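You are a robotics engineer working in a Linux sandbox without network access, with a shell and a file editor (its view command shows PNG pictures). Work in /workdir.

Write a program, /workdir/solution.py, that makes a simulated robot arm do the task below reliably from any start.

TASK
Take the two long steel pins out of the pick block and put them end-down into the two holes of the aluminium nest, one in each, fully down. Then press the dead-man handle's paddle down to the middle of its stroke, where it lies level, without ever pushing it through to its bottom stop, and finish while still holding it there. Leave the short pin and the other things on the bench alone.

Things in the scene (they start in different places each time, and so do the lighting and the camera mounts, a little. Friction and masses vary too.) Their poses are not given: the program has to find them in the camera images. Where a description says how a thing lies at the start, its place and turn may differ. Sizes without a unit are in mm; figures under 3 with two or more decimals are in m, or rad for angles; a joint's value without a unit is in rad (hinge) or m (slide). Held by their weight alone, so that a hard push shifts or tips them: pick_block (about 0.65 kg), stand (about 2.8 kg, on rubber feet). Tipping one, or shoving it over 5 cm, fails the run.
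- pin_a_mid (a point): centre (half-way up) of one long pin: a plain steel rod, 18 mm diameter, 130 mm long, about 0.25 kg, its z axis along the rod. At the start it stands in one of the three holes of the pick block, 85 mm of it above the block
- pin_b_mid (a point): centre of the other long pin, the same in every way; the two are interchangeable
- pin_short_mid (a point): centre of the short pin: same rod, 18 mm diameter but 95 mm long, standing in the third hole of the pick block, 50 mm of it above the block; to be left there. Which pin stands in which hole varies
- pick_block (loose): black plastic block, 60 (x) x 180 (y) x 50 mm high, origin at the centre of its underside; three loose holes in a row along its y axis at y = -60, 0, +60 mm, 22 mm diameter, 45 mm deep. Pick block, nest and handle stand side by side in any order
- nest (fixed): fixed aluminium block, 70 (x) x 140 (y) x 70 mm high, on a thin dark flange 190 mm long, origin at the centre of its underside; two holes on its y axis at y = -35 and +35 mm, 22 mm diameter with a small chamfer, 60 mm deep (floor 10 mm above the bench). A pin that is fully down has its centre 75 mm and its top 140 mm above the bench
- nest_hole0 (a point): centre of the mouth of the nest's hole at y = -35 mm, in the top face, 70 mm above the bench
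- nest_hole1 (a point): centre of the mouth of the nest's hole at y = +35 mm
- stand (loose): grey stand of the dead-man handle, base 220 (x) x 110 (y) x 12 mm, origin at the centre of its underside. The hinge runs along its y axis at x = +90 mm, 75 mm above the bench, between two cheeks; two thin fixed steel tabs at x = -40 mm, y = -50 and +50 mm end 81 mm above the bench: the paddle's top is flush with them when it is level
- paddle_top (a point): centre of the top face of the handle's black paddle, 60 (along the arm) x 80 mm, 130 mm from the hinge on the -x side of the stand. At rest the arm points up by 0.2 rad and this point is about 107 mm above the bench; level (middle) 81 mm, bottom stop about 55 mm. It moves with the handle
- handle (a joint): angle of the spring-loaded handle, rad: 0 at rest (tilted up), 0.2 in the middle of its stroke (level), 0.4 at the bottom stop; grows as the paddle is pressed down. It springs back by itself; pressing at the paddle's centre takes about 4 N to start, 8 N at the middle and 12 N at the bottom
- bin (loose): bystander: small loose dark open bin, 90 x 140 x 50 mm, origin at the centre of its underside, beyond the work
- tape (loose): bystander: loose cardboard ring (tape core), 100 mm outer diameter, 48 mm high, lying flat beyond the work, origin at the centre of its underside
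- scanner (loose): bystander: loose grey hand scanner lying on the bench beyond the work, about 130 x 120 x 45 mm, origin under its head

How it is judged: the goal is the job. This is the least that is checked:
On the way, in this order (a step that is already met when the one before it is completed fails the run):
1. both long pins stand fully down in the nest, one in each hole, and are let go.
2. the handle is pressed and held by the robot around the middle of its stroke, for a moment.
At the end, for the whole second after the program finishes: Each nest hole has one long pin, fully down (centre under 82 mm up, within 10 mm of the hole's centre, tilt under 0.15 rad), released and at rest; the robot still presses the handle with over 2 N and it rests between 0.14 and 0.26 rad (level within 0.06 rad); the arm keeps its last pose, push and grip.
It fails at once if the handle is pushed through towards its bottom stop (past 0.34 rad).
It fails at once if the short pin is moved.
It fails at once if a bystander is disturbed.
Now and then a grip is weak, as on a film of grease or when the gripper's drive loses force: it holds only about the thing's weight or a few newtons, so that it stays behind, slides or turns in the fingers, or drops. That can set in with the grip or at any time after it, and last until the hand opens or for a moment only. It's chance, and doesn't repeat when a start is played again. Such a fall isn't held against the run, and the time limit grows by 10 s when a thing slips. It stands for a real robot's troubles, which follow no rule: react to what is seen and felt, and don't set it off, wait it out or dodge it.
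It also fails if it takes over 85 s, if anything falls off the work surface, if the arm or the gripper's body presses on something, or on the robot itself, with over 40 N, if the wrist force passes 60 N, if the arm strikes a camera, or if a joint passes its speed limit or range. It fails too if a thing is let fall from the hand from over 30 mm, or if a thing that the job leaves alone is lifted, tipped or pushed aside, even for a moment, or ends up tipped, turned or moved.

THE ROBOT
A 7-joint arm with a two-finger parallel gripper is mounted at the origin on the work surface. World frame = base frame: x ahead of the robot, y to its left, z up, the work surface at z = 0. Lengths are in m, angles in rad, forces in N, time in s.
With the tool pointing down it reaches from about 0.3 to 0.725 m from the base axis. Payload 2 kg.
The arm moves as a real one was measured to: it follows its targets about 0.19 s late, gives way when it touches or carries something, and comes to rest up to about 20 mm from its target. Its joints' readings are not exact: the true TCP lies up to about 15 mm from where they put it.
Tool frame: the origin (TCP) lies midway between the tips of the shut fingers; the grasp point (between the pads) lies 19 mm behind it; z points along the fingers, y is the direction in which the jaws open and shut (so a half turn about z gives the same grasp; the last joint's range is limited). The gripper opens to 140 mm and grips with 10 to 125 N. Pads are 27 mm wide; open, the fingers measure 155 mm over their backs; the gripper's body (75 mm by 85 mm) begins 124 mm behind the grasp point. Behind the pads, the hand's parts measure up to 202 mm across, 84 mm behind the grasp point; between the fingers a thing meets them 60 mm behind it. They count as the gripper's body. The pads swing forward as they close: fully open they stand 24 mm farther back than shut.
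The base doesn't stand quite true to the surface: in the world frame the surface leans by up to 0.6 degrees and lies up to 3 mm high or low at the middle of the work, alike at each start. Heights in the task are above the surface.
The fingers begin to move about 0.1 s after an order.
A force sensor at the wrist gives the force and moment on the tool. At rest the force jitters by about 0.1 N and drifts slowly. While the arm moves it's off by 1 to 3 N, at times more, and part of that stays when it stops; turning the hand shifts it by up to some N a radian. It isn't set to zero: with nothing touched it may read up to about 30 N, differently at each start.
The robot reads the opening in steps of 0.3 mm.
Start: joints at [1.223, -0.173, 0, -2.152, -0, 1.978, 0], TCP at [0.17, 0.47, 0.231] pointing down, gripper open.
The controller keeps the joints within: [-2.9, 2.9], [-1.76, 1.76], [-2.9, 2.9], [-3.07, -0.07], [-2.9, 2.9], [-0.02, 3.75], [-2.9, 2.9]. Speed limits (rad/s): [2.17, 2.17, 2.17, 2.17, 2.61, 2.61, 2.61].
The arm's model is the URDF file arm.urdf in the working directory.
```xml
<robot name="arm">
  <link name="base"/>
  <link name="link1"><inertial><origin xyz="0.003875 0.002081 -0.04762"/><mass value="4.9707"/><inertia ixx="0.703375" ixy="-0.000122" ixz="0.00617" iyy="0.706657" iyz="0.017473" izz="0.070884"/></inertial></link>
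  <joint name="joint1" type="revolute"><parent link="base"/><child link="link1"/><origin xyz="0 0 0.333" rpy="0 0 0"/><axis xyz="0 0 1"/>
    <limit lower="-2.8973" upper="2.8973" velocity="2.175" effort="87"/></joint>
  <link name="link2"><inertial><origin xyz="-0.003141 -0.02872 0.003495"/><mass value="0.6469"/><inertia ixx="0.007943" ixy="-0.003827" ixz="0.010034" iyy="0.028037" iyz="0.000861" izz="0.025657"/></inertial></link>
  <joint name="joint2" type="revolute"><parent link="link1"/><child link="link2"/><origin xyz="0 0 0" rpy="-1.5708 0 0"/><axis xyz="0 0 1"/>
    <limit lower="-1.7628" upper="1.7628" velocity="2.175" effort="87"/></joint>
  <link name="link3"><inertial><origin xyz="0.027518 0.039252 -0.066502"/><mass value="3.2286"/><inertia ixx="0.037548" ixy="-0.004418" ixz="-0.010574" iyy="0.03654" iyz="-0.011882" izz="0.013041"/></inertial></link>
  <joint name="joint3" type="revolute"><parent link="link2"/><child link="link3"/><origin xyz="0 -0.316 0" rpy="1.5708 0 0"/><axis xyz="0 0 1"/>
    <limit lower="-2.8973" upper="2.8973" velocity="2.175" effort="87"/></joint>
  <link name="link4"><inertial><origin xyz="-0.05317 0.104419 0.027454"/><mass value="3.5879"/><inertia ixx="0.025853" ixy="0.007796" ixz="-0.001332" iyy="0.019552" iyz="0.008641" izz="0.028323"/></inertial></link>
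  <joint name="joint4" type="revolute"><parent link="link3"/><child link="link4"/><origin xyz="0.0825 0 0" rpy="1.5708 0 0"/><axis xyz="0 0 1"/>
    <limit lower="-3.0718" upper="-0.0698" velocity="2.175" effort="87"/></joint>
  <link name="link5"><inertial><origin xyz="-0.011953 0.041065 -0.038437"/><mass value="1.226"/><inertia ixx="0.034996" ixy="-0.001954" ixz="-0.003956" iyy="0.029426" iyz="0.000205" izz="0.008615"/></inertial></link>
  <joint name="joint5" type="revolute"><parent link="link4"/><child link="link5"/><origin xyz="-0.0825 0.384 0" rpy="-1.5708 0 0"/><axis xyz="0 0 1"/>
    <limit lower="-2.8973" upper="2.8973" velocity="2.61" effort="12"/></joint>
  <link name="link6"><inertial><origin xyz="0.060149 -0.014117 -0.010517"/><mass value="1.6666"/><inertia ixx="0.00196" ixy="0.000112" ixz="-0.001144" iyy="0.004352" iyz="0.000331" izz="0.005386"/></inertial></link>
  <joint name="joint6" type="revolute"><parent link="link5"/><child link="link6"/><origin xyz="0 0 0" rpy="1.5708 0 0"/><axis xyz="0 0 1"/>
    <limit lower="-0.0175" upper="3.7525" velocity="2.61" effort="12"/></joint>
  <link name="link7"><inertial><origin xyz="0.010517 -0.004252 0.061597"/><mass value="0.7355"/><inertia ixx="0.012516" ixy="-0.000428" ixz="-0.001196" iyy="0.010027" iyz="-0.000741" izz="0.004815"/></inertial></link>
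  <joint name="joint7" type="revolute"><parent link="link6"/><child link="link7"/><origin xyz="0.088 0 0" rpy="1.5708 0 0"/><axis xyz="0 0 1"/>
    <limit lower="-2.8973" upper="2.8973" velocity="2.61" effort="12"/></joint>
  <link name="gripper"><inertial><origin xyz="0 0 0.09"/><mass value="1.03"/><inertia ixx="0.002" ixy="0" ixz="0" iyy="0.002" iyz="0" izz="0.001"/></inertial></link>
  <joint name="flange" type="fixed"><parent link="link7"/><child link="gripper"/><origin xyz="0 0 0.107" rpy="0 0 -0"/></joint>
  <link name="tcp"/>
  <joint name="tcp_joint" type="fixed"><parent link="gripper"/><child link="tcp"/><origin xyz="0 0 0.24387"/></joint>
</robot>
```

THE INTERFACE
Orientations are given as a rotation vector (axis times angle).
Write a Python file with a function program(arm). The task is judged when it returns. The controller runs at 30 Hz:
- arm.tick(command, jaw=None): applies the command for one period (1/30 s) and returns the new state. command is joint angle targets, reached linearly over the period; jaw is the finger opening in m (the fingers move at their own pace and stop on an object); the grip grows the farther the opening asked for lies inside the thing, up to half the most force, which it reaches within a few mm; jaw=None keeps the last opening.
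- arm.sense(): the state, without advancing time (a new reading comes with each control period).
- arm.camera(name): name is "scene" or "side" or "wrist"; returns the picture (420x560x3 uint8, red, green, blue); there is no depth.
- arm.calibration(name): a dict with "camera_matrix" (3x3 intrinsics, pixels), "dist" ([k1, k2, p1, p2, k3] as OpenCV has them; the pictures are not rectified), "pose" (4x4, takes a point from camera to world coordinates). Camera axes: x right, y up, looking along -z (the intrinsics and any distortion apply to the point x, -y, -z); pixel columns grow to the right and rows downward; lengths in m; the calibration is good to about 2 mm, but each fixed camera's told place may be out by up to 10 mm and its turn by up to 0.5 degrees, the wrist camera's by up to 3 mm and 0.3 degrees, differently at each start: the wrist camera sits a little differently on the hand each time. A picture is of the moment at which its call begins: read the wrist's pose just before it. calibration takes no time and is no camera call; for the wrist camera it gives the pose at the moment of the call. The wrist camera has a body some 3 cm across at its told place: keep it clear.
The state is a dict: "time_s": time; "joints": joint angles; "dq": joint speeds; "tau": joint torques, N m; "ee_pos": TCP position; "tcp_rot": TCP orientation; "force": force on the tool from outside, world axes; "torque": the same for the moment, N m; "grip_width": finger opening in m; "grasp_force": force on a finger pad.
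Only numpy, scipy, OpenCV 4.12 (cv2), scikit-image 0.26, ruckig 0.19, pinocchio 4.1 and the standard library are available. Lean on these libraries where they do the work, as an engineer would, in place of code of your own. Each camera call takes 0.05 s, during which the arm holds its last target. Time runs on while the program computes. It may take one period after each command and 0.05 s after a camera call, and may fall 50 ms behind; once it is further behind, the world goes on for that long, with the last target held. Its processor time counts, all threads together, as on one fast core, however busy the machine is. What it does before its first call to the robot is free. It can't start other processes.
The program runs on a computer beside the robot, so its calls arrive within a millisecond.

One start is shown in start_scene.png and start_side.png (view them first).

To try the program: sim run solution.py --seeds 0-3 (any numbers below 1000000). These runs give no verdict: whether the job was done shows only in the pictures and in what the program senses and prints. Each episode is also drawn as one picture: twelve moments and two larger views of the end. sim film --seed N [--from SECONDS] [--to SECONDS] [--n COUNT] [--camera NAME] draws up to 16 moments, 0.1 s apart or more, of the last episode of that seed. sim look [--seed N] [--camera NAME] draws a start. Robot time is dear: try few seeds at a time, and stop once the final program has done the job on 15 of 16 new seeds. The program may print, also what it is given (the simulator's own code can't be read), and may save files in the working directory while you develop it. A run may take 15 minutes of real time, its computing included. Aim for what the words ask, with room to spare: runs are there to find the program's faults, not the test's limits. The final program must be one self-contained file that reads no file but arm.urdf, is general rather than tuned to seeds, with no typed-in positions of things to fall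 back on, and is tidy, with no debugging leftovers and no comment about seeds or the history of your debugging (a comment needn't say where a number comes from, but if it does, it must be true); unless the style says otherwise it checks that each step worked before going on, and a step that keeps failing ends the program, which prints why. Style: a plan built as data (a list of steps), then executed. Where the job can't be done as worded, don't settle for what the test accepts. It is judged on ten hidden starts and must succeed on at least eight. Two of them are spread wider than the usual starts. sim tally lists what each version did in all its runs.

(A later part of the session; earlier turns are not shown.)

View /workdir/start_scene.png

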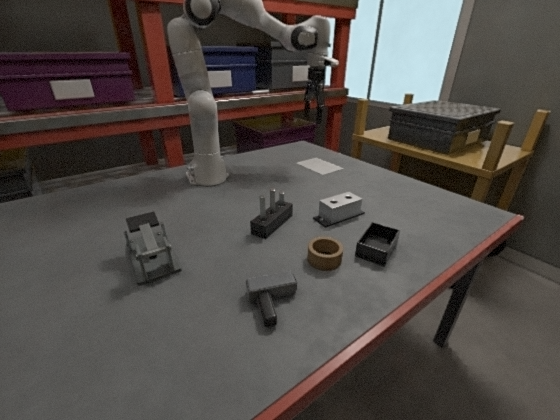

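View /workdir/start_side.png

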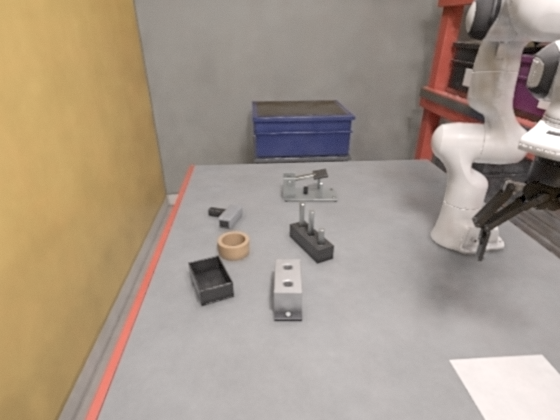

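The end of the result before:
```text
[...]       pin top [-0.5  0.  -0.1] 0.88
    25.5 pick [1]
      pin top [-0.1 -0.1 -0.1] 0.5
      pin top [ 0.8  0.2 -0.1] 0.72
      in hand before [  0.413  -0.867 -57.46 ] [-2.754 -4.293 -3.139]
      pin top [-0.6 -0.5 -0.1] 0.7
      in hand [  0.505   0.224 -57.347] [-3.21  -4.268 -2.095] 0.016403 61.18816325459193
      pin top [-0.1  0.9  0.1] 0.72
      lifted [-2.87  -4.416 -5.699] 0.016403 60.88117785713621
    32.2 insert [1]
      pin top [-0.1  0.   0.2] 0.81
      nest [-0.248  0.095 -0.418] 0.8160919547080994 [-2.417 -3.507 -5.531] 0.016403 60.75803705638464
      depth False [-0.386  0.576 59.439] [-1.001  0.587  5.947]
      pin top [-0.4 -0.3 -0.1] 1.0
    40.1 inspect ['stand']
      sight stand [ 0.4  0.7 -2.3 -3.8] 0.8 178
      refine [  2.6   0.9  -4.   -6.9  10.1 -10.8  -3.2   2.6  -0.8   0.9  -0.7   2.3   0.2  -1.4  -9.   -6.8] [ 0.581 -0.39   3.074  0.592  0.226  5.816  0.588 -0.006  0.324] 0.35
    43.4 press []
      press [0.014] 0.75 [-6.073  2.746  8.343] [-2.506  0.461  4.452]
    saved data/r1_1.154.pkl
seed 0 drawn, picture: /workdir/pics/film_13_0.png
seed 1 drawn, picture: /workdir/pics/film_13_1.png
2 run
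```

View /workdir/pics/film_13_0.png

```bash
cd /workdir; cat > dev/sheet.py <<'E'
import cv2,numpy as np,pickle,sys
log,sh=pickle.load(open(sys.argv[1],'rb'));a=int(sys.argv[2]);b=int(sys.argv[3]);I=[]
for i,(n,st,c,im) in list(enumerate(sh))[a:b]:
    im=im[...,::-1].copy();cv2.putText(im,f'{i} t={st["time_s"]:.1f}',(5,20),0,.6,(0,255,255),2);I.append(im)
while len(I)%3:I.append(0*I[0])
cv2.imwrite('a.png',np.vstack([np.hstack(I[i:i+3]) for i in range(0,len(I),3)]));print(len(sh))
E
python dev/sheet.py data/r1_3.895.pkl 5 17
```

View /workdir/a.png

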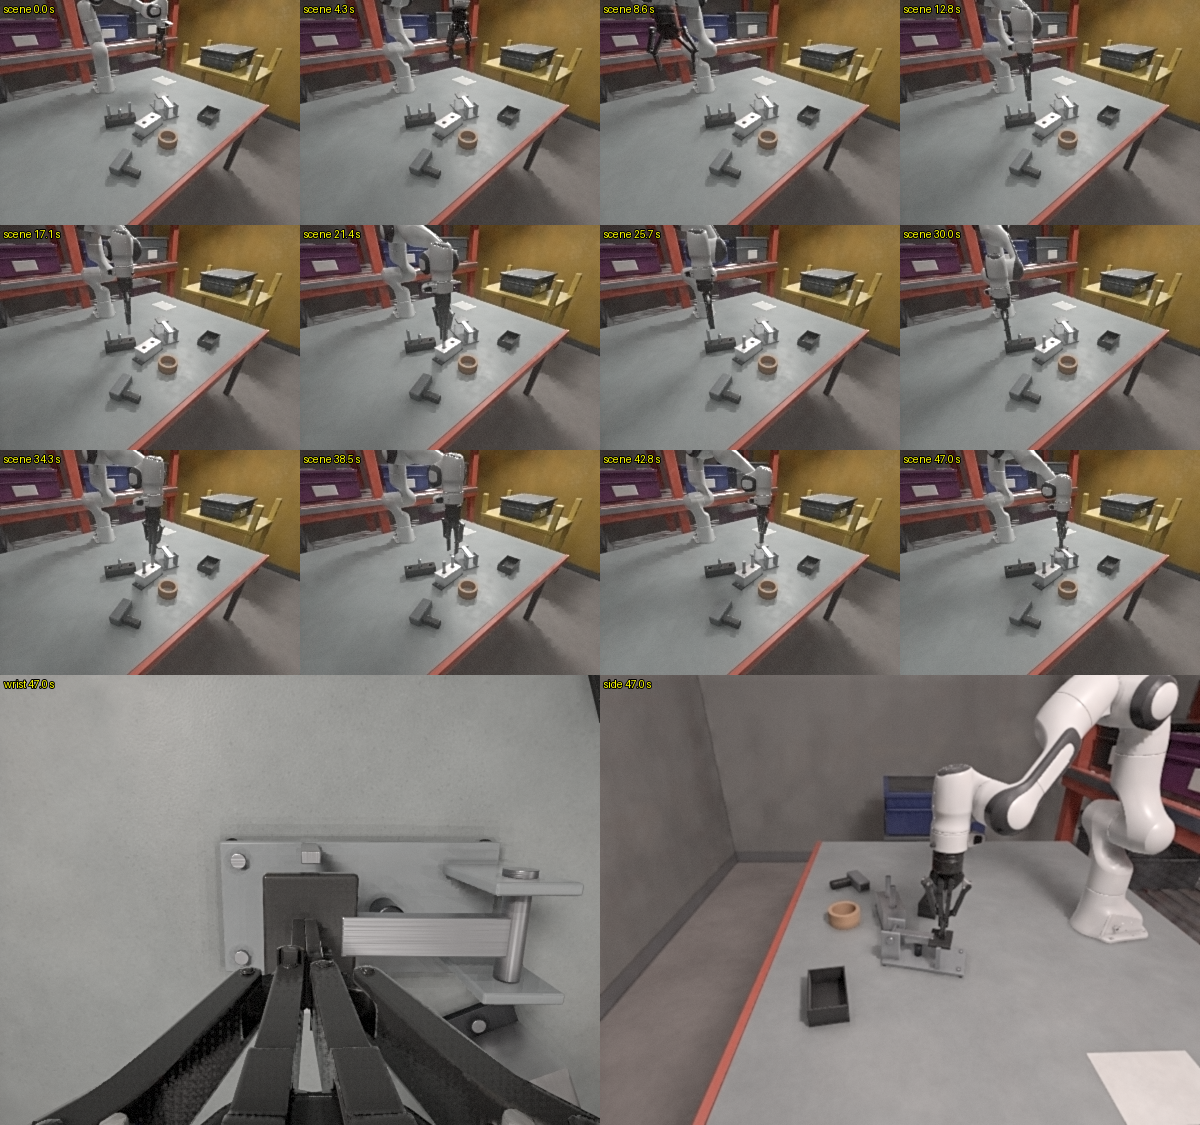

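```text
22
```

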